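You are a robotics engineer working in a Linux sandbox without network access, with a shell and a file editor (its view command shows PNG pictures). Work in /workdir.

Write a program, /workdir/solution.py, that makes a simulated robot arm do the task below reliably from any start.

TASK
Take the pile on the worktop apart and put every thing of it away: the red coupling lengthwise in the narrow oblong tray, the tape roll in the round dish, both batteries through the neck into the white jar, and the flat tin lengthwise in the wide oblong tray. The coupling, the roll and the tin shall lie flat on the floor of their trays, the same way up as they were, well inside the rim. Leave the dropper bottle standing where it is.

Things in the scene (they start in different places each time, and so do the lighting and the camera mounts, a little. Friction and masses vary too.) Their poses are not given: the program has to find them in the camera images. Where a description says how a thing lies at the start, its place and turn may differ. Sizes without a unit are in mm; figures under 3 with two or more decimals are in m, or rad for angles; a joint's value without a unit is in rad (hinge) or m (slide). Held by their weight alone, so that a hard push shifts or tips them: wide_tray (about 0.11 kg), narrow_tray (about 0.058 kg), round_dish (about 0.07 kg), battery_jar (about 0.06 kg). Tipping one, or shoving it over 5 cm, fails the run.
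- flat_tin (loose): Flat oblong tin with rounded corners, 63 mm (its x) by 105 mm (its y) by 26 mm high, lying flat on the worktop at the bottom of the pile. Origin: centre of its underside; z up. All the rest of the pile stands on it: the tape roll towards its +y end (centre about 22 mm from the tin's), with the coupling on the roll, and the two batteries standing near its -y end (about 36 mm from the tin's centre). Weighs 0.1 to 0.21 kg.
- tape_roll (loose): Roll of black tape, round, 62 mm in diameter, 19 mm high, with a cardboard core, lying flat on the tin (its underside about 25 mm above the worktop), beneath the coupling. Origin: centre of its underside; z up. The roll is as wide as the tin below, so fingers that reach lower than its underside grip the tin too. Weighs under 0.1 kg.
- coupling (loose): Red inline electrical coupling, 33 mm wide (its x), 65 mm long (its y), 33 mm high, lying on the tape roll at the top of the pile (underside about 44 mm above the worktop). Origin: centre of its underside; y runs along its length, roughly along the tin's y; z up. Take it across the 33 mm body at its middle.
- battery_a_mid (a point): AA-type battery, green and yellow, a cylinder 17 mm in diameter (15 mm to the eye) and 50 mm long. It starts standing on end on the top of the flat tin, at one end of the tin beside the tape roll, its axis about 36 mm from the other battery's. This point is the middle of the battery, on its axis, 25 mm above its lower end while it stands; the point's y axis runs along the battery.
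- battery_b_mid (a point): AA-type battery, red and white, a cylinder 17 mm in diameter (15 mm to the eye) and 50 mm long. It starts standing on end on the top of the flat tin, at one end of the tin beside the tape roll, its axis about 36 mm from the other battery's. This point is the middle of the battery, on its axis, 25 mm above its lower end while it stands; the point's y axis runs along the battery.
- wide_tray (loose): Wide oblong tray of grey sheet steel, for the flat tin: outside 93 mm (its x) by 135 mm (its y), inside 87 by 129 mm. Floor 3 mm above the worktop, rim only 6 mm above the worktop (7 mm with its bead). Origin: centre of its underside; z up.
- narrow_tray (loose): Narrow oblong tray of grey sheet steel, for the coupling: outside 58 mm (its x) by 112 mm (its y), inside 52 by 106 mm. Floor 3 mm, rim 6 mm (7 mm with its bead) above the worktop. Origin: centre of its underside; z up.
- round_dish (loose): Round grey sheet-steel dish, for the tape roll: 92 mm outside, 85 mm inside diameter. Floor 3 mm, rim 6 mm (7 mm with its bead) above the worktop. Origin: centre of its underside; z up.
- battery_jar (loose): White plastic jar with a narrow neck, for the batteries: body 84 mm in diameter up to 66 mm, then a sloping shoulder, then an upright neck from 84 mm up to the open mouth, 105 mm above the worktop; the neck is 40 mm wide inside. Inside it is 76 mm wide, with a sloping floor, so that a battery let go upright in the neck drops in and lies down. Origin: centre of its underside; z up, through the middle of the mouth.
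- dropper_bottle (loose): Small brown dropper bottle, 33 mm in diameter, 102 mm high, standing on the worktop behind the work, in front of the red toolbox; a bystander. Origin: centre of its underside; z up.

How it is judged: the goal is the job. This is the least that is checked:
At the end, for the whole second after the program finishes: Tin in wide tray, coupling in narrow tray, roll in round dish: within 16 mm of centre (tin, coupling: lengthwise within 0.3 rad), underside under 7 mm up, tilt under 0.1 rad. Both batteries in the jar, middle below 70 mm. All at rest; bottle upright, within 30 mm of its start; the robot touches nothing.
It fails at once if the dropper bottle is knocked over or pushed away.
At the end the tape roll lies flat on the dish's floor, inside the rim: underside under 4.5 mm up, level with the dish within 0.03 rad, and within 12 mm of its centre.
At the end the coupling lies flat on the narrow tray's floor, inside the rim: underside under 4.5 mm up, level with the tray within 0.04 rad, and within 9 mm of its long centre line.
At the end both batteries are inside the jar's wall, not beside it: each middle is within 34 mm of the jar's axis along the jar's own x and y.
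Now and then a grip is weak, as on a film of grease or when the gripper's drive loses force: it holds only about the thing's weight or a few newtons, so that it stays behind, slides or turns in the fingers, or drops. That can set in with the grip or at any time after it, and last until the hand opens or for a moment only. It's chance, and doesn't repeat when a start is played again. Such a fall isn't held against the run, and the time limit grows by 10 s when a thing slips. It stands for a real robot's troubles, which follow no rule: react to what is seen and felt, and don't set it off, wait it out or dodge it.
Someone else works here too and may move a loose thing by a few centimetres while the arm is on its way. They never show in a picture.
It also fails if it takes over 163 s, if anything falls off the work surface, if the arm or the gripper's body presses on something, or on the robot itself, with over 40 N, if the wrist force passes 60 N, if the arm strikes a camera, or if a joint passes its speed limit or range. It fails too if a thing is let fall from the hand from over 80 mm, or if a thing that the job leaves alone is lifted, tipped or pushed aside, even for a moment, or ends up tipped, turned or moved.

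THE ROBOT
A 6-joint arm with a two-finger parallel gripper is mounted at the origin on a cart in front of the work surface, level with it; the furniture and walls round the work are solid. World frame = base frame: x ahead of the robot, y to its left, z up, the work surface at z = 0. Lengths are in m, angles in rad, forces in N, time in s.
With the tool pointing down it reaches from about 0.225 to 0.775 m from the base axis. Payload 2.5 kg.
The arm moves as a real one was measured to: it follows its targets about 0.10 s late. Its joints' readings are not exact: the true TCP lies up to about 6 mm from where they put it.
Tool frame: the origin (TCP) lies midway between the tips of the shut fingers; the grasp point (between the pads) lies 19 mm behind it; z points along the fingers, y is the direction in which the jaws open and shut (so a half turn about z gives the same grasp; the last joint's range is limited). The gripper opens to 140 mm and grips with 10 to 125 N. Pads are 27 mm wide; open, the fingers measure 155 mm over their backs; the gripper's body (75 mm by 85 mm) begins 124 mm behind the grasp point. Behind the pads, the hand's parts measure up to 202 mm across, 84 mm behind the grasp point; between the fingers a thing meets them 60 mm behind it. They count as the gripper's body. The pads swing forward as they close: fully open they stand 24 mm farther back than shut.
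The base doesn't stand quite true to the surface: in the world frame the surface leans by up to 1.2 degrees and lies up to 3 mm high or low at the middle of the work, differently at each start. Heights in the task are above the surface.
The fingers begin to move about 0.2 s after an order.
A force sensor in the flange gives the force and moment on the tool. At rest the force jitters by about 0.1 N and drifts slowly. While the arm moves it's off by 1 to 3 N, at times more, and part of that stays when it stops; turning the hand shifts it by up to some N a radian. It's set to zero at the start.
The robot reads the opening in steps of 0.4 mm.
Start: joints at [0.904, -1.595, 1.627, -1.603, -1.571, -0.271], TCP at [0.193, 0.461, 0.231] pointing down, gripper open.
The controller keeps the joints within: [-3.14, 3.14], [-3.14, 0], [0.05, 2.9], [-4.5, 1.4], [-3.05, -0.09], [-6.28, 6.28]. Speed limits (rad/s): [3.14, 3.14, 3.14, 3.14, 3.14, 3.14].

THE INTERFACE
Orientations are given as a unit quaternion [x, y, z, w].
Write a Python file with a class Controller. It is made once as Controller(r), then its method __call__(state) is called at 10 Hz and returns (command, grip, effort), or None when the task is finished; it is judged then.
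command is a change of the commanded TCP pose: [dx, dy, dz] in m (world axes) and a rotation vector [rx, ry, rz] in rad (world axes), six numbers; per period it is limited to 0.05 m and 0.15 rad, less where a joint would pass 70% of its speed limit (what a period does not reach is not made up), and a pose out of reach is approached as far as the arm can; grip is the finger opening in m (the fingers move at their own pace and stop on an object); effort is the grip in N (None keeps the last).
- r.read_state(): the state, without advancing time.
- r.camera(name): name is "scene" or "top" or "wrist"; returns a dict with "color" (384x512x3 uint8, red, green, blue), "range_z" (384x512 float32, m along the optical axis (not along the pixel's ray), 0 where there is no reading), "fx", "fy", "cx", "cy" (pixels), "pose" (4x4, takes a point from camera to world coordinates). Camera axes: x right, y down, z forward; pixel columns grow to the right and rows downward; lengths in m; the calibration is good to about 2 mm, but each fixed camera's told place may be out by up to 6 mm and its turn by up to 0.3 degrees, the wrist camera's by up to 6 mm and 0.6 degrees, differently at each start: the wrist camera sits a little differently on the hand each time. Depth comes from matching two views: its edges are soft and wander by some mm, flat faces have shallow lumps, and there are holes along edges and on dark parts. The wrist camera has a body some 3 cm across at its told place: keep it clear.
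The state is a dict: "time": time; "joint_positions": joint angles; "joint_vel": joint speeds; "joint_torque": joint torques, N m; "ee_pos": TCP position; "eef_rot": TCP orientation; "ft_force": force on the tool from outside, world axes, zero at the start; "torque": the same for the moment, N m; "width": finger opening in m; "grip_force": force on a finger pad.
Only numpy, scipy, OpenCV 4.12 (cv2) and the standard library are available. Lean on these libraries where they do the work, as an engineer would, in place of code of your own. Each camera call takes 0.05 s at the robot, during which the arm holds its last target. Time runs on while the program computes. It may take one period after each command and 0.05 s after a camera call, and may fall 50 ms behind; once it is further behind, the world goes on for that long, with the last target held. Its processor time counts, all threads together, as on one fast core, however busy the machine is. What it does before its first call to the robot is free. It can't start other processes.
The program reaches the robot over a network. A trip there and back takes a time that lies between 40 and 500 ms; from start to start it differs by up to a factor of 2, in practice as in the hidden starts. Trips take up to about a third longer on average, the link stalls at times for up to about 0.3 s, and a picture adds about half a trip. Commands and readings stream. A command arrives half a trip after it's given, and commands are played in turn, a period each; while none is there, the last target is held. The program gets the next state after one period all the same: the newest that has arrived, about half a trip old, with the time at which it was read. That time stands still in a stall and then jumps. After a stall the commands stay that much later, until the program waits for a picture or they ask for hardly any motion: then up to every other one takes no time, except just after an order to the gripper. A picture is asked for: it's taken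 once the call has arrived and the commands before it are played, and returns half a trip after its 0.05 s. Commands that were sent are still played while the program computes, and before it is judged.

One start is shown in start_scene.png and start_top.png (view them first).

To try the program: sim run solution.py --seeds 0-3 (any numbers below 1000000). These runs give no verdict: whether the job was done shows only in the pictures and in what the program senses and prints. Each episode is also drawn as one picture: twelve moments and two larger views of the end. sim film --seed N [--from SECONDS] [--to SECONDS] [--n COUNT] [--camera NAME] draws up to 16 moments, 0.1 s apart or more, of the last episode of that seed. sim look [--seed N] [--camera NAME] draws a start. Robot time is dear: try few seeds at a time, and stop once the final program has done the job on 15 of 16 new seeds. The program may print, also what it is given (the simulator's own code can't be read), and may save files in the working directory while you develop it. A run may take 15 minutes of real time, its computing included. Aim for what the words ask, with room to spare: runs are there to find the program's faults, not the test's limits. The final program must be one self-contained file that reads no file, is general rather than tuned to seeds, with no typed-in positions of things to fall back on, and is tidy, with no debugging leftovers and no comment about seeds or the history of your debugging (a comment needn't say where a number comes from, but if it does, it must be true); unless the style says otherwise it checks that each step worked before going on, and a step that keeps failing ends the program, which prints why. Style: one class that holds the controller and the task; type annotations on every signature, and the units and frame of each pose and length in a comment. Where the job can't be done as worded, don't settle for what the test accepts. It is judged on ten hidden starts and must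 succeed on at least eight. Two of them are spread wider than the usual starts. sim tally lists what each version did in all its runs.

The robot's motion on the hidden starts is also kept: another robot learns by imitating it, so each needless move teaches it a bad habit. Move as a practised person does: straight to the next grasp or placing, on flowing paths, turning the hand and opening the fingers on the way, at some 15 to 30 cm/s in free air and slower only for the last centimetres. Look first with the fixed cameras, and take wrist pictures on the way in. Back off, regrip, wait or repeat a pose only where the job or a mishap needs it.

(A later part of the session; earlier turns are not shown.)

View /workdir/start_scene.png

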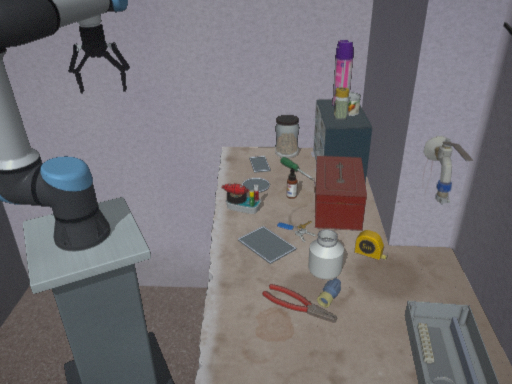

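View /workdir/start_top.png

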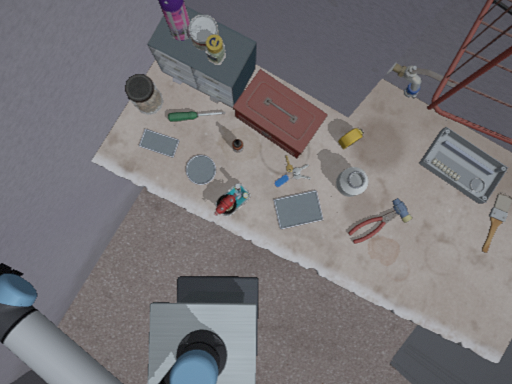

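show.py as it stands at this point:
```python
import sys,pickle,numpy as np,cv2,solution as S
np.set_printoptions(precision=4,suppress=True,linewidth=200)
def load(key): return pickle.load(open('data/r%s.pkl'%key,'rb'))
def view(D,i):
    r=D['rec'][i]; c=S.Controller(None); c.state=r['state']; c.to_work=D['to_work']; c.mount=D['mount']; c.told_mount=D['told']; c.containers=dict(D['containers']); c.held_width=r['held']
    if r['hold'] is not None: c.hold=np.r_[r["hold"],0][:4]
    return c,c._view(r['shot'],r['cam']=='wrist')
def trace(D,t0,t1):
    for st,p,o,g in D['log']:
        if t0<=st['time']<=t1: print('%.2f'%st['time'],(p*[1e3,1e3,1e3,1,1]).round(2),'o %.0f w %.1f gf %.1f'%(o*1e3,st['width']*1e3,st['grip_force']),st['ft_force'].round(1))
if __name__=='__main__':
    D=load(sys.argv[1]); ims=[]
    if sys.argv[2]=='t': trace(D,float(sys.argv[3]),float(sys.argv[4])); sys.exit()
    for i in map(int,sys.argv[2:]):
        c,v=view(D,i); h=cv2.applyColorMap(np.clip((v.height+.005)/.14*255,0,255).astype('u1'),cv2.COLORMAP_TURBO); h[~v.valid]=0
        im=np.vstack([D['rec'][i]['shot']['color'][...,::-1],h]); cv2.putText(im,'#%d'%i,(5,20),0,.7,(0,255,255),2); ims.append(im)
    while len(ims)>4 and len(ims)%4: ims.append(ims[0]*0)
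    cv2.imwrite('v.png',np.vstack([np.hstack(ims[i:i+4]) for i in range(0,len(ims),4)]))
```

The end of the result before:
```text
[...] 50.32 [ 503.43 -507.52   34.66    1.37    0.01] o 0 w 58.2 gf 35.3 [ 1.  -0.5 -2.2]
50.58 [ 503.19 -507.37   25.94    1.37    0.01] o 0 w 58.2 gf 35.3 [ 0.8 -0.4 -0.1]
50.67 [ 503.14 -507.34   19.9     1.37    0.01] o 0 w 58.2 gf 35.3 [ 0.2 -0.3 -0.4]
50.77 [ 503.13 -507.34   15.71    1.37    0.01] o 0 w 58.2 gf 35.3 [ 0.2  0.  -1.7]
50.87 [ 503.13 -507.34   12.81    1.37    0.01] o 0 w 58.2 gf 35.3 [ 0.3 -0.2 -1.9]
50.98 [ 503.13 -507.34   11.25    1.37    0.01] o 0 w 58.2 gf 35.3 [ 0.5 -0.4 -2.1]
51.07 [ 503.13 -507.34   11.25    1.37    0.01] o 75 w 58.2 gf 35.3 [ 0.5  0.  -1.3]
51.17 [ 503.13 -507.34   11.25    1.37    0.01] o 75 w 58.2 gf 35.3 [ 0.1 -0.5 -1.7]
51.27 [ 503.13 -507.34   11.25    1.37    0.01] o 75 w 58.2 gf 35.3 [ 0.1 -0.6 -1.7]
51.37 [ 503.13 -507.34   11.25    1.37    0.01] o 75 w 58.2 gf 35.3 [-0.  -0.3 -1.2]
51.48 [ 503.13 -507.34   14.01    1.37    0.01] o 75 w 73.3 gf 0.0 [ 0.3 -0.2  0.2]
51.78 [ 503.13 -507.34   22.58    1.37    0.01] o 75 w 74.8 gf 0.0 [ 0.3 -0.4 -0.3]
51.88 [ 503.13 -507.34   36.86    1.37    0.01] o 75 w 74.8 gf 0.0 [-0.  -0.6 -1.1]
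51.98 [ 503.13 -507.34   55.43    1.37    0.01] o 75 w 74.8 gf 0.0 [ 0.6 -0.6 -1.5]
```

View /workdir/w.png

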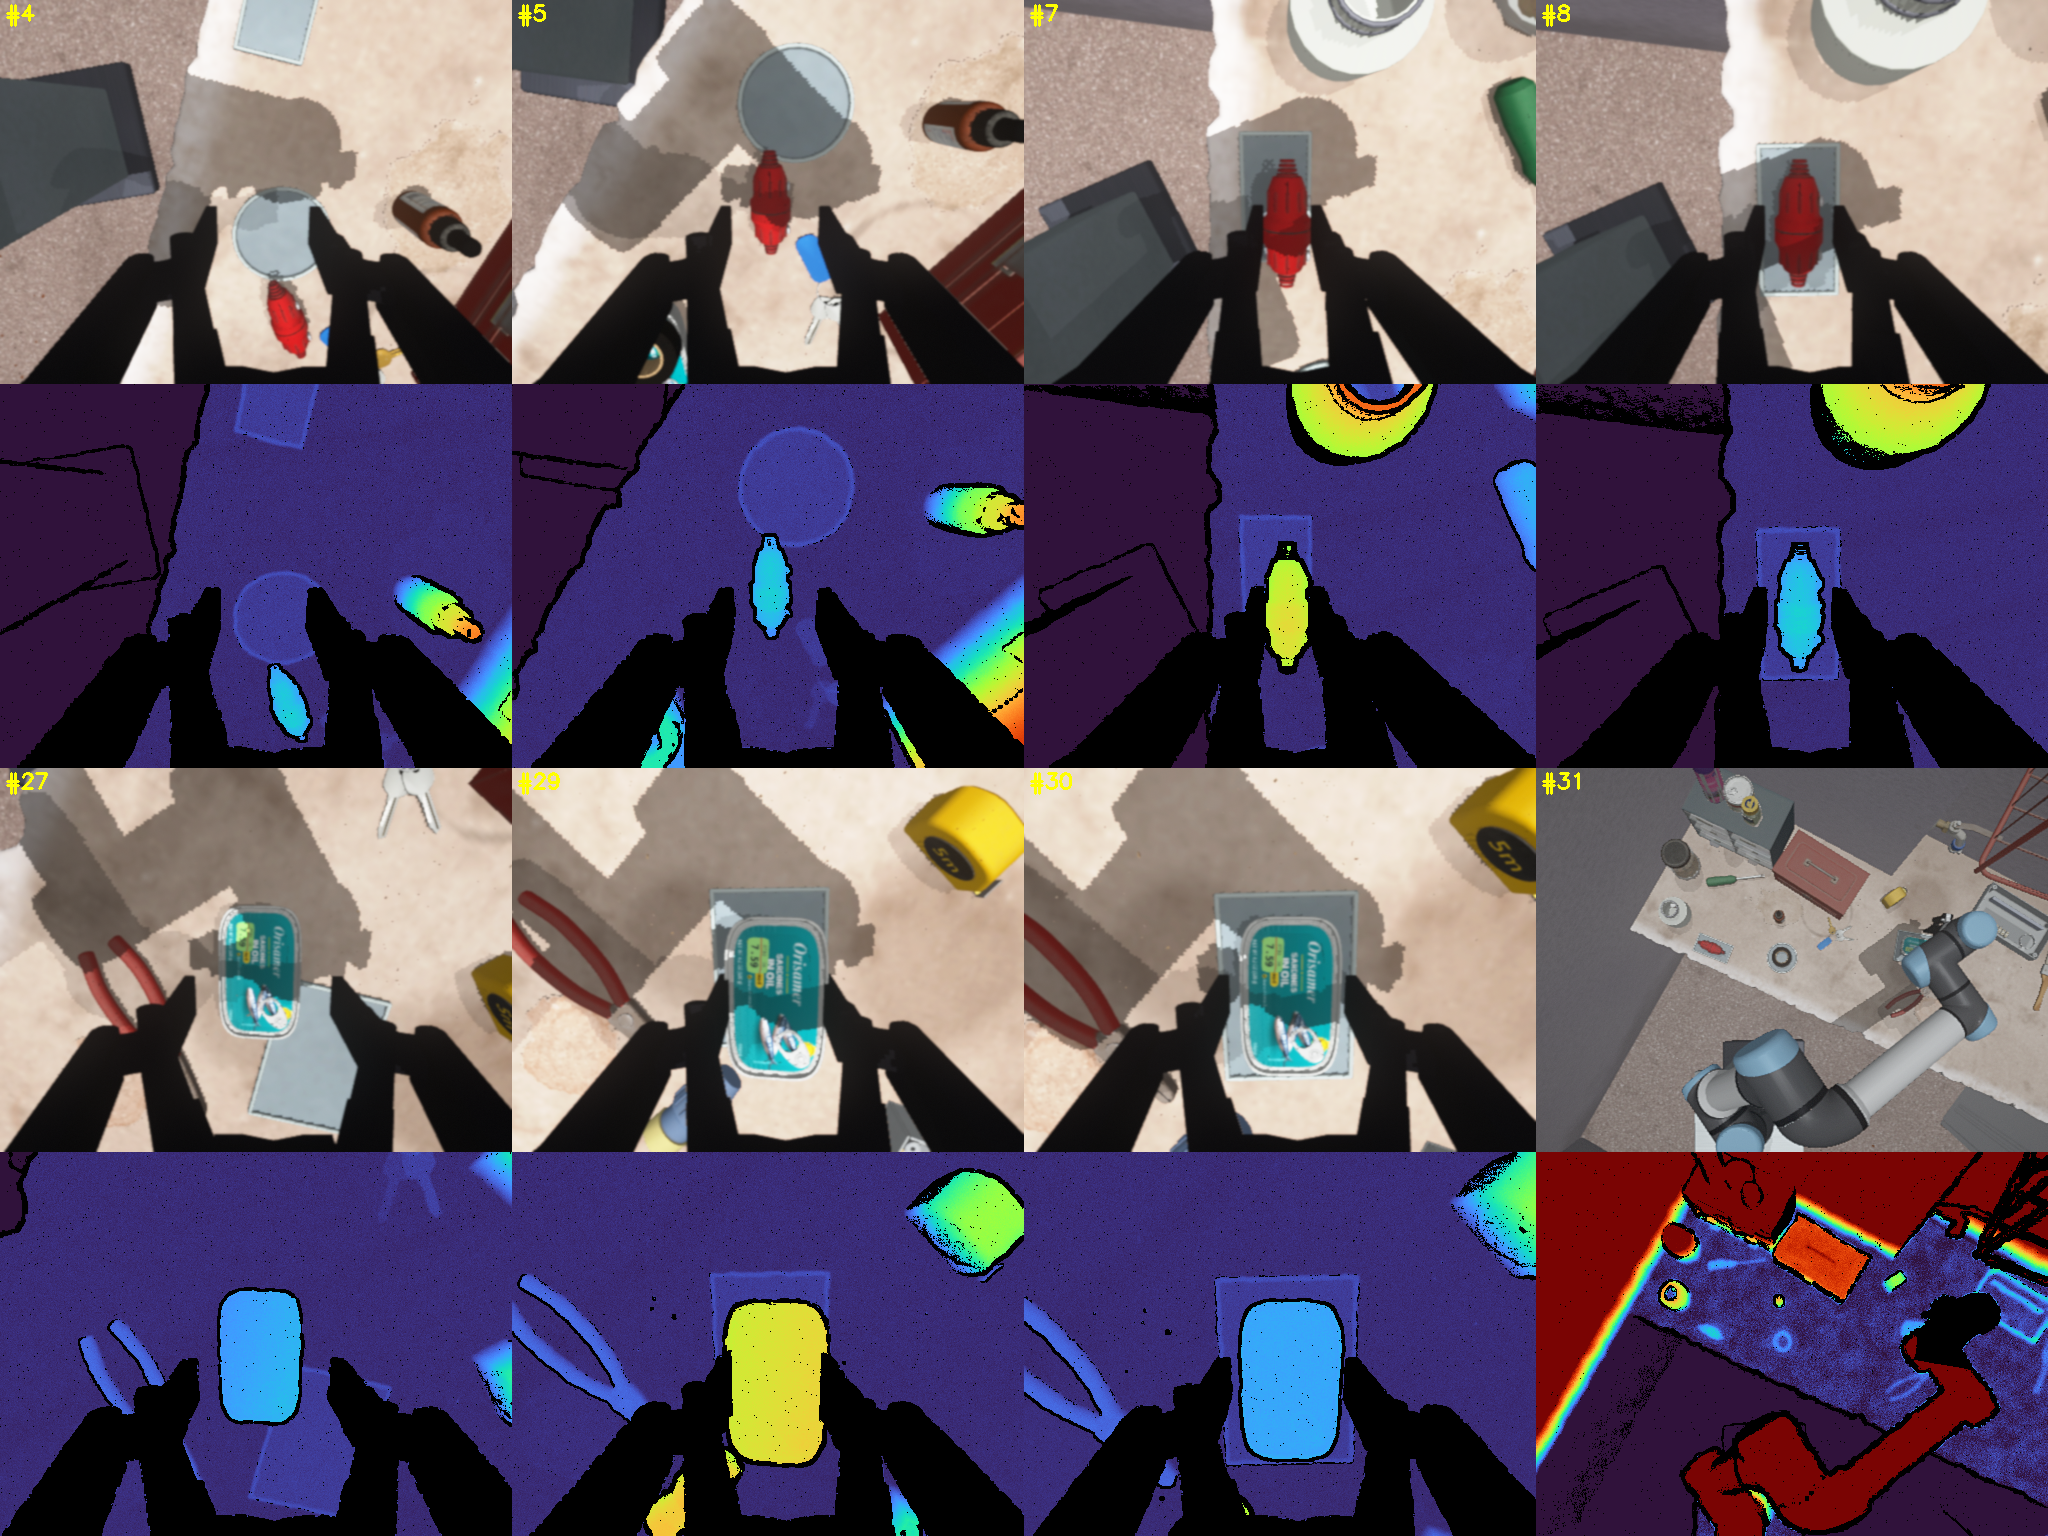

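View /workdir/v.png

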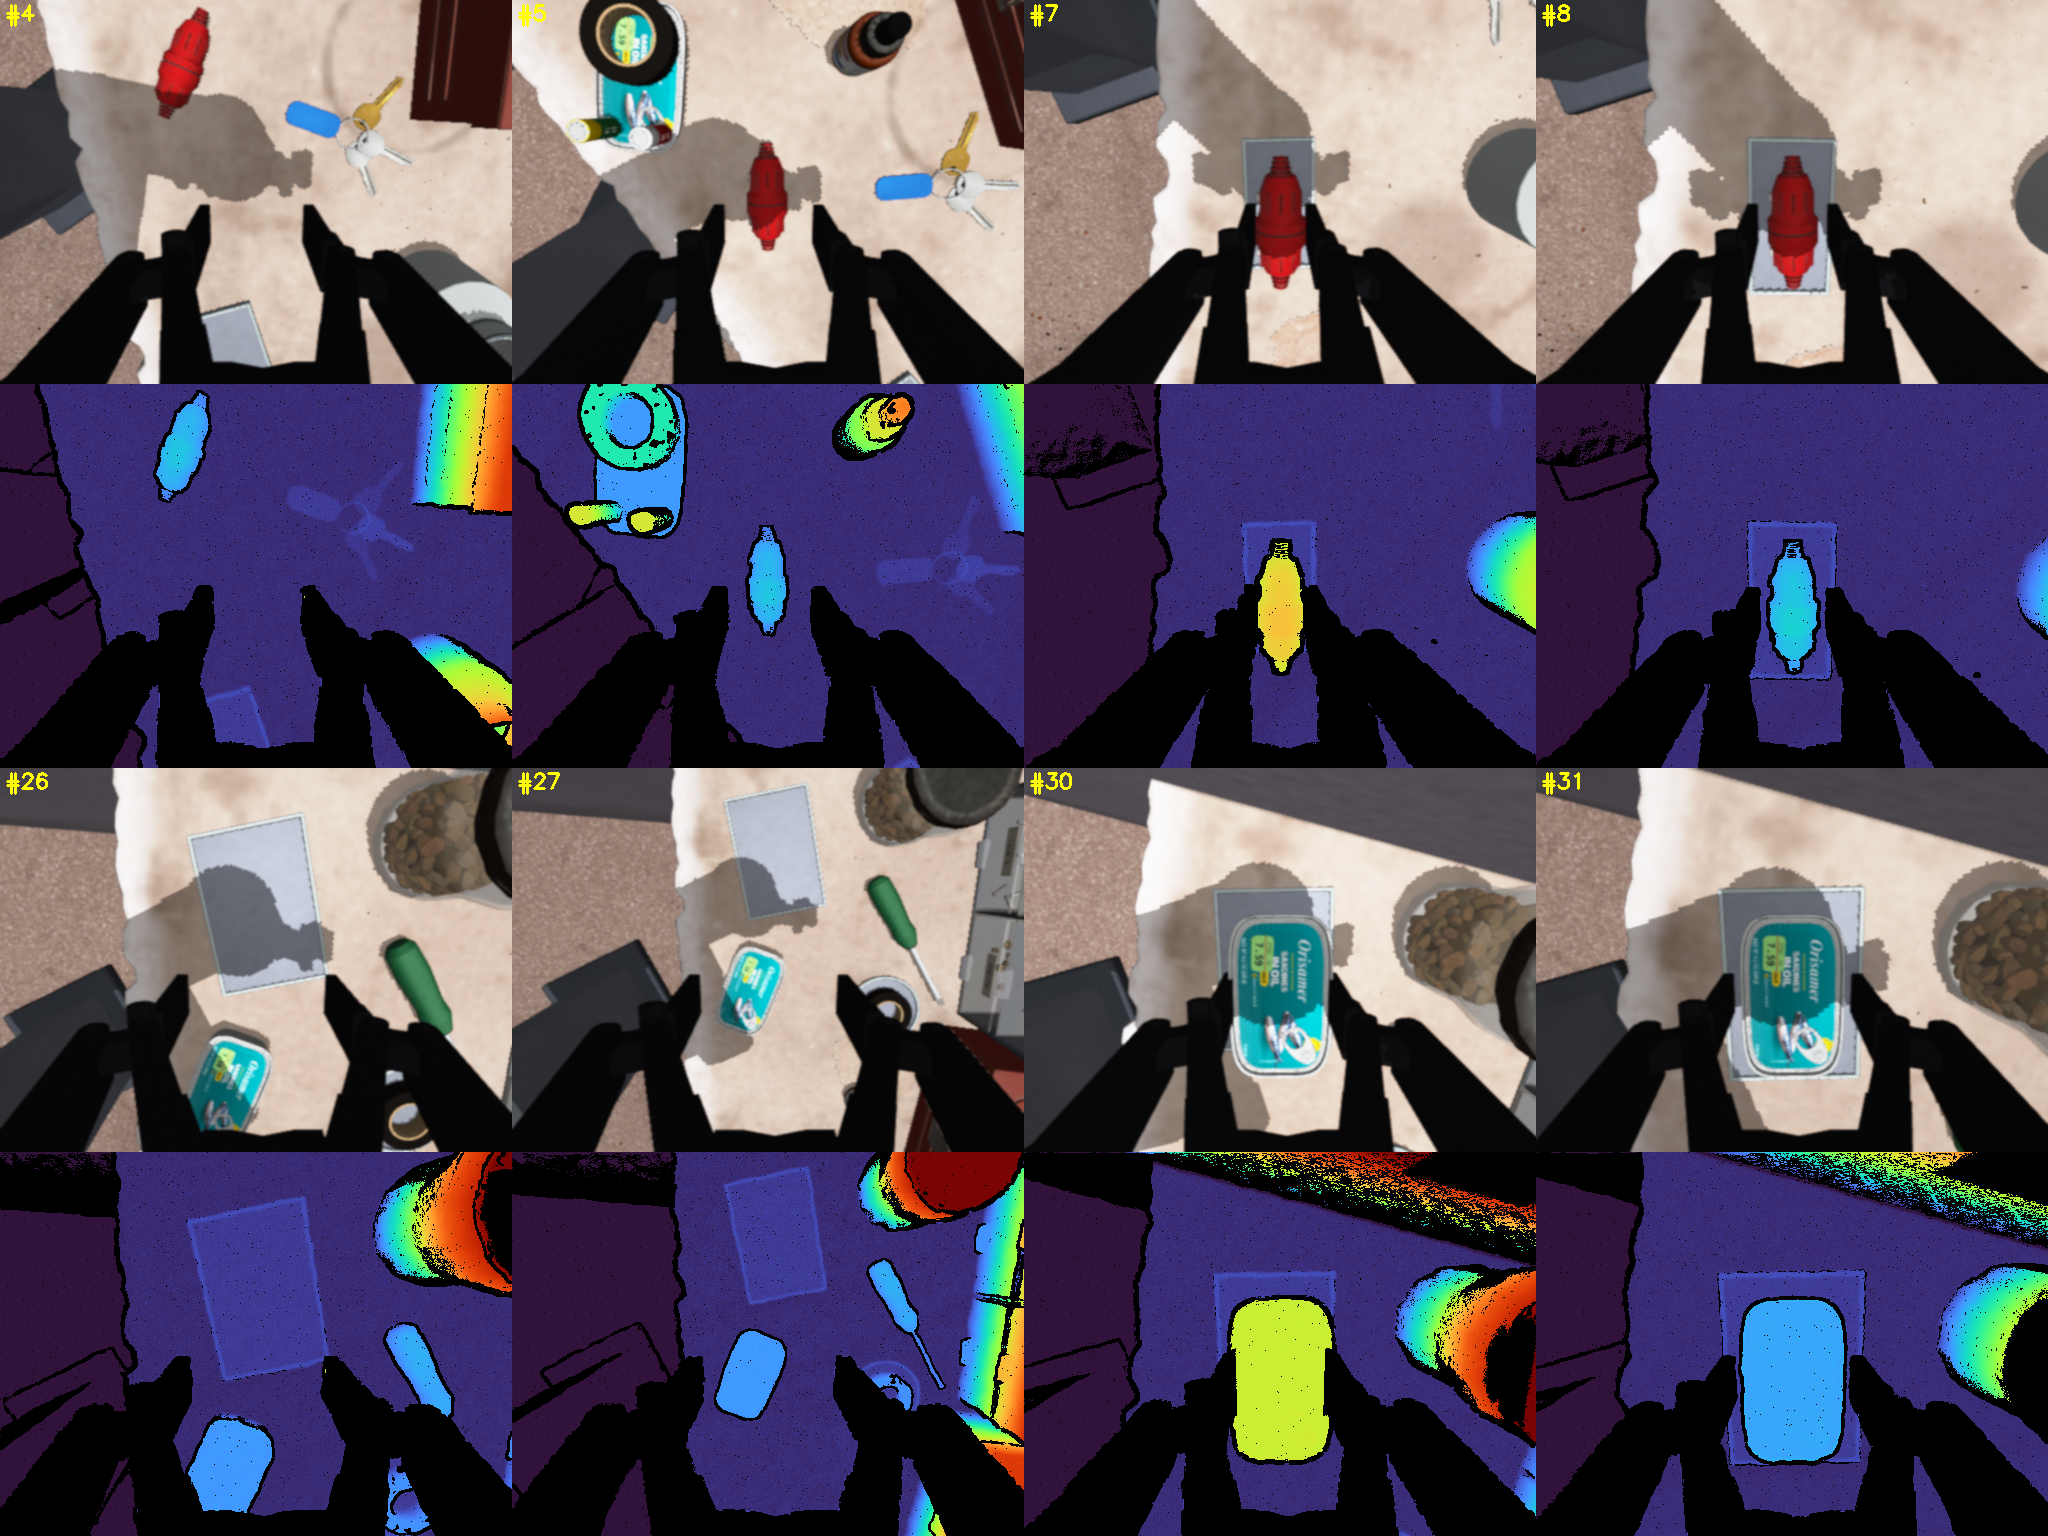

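```bash
cd /workdir; cat > off7.py <<'E'
from show import *
import glob
ims=[]
for key in [f[6:12] for f in sorted(glob.glob('data/r*.pkl'))]:
  D=load(key)
  for i,r in enumerate(D['rec']):
    if r['cam']!='wrist': continue
    for n,near,rad in r['calls']:
      if n=='coupling':
        c,v=view(D,i); t=c._find(v,n,near,rad)
        if not t: continue
        t=t[0]; off=v.points-t.centre; s=off@t.axis; side=np.cross(t.up,t.axis); y=off@side; z=off@t.up; rr=np.hypot(y,z)
        m=(r['shot']['range_z']>0)&(abs(s)<.03)&(abs(s)>.01)&(rr<.019)&(z>-.008)
        sc=m&(v.green>-.3); ok=sc&v.valid&(z>0)
        a=np.degrees(np.arctan2(y,z))
        print(key,i,'n',sc.sum(),ok.sum(),'mm2 %.0f'%(ok.sum()*(v.pixel*1e3)**2),np.percentile(a[ok],[10,50,90]).round() if ok.any() else '', np.percentile(abs(s[ok]),[10,50,90]).round(3) if ok.any() else '')
        if key in('398432','344961') or (key in('363465','386397') ):
            q=v.projection@[*t.centre,1]; u,w=(q[:2]/q[2]).astype(int); im=r['shot']['color'][...,::-1].copy(); im2=im.copy(); im2[sc]=(0,255,0); im2[ok]=(255,0,0)
            crop=lambda x:cv2.resize(cv2.getRectSubPix(x,(70,140),(float(u),float(w))),None,fx=2.4,fy=2.4,interpolation=cv2.INTER_CUBIC)
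            ims.append(np.vstack([crop(im),crop(im2)]))
cv2.imwrite('v.png',np.hstack(ims))
E
python3 off7.py
```

View /workdir/v.png

```text
344961 2 n 191 164 mm2 150 [-27. -17.  -6.] [0.016 0.018 0.021]
344961 4 n 98 0 mm2 0  
344961 5 n 99 1 mm2 1 [-87. -87. -87.] [0.019 0.019 0.019]
344961 8 n 112 1 mm2 0 [69. 69. 69.] [0.019 0.019 0.019]
349025 2 n 178 166 mm2 157 [-27. -16.  -7.] [0.016 0.018 0.021]
349025 4 n 191 165 mm2 145 [-30. -19.  -9.] [0.015 0.018 0.022]
349025 5 n 195 164 mm2 151 [-31. -18.  -8.] [0.015 0.019 0.022]
349025 8 n 308 237 mm2 110 [-27. -17.  -7.] [0.015 0.019 0.022]
356065 2 n 174 161 mm2 148 [-27. -16.  -6.] [0.013 0.019 0.023]
356065 4 n 308 238 mm2 107 [ 6. 16. 24.] [0.016 0.019 0.021]
359231 2 n 183 161 mm2 144 [ 8. 17. 29.] [0.016 0.019 0.021]
359231 5 n 293 233 mm2 108 [-26. -16.  -7.] [0.016 0.019 0.022]
363465 2 n 168 156 mm2 144 [-28. -17.  -8.] [0.016 0.019 0.022]
363465 4 n 308 226 mm2 103 [-24. -15.  -6.] [0.016 0.018 0.021]
367226 2 n 155 147 mm2 138 [-28. -18.  -7.] [0.014 0.019 0.022]
367226 5 n 305 241 mm2 109 [-25. -16.  -6.] [0.015 0.018 0.021]
370642 2 n 167 162 mm2 151 [-27. -17.  -7.] [0.015 0.018 0.022]
370642 5 n 327 244 mm2 109 [ 7. 17. 25.] [0.015 0.018 0.022]
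375016 2 n 192 172 mm2 159 [ 3. 13. 24.] [0.016 0.018 0.021]
375016 5 n 338 260 mm2 116 [ 5. 15. 24.] [0.016 0.019 0.021]
386397 2 n 174 158 mm2 145 [ 6. 16. 27.] [0.016 0.018 0.021]
386397 4 n 181 160 mm2 134 [ 7. 16. 25.] [0.016 0.019 0.022]
386397 5 n 178 159 mm2 140 [ 7. 16. 27.] [0.015 0.019 0.022]
386397 8 n 363 255 mm2 112 [-25. -15.  -6.] [0.015 0.018 0.021]
390340 2 n 155 144 mm2 142 [ 7. 17. 28.] [0.015 0.019 0.022]
390340 5 n 313 235 mm2 109 [ 6. 16. 26.] [0.016 0.019 0.021]
398432 2 n 200 170 mm2 155 [ 6. 16. 28.] [0.015 0.018 0.022]
398432 4 n 97 38 mm2 30 [-68. -64. -61.] [0.015 0.018 0.022]
398432 5 n 112 30 mm2 20 [-71. -67. -64.] [0.016 0.018 0.021]
398432 8 n 173 48 mm2 24 [60. 63. 68.] [0.016 0.019 0.021]
400329 2 n 191 158 mm2 148 [ 5. 14. 23.] [0.016 0.018 0.022]
400329 5 n 360 241 mm2 113 [ 4. 13. 21.] [0.015 0.018 0.022]
```

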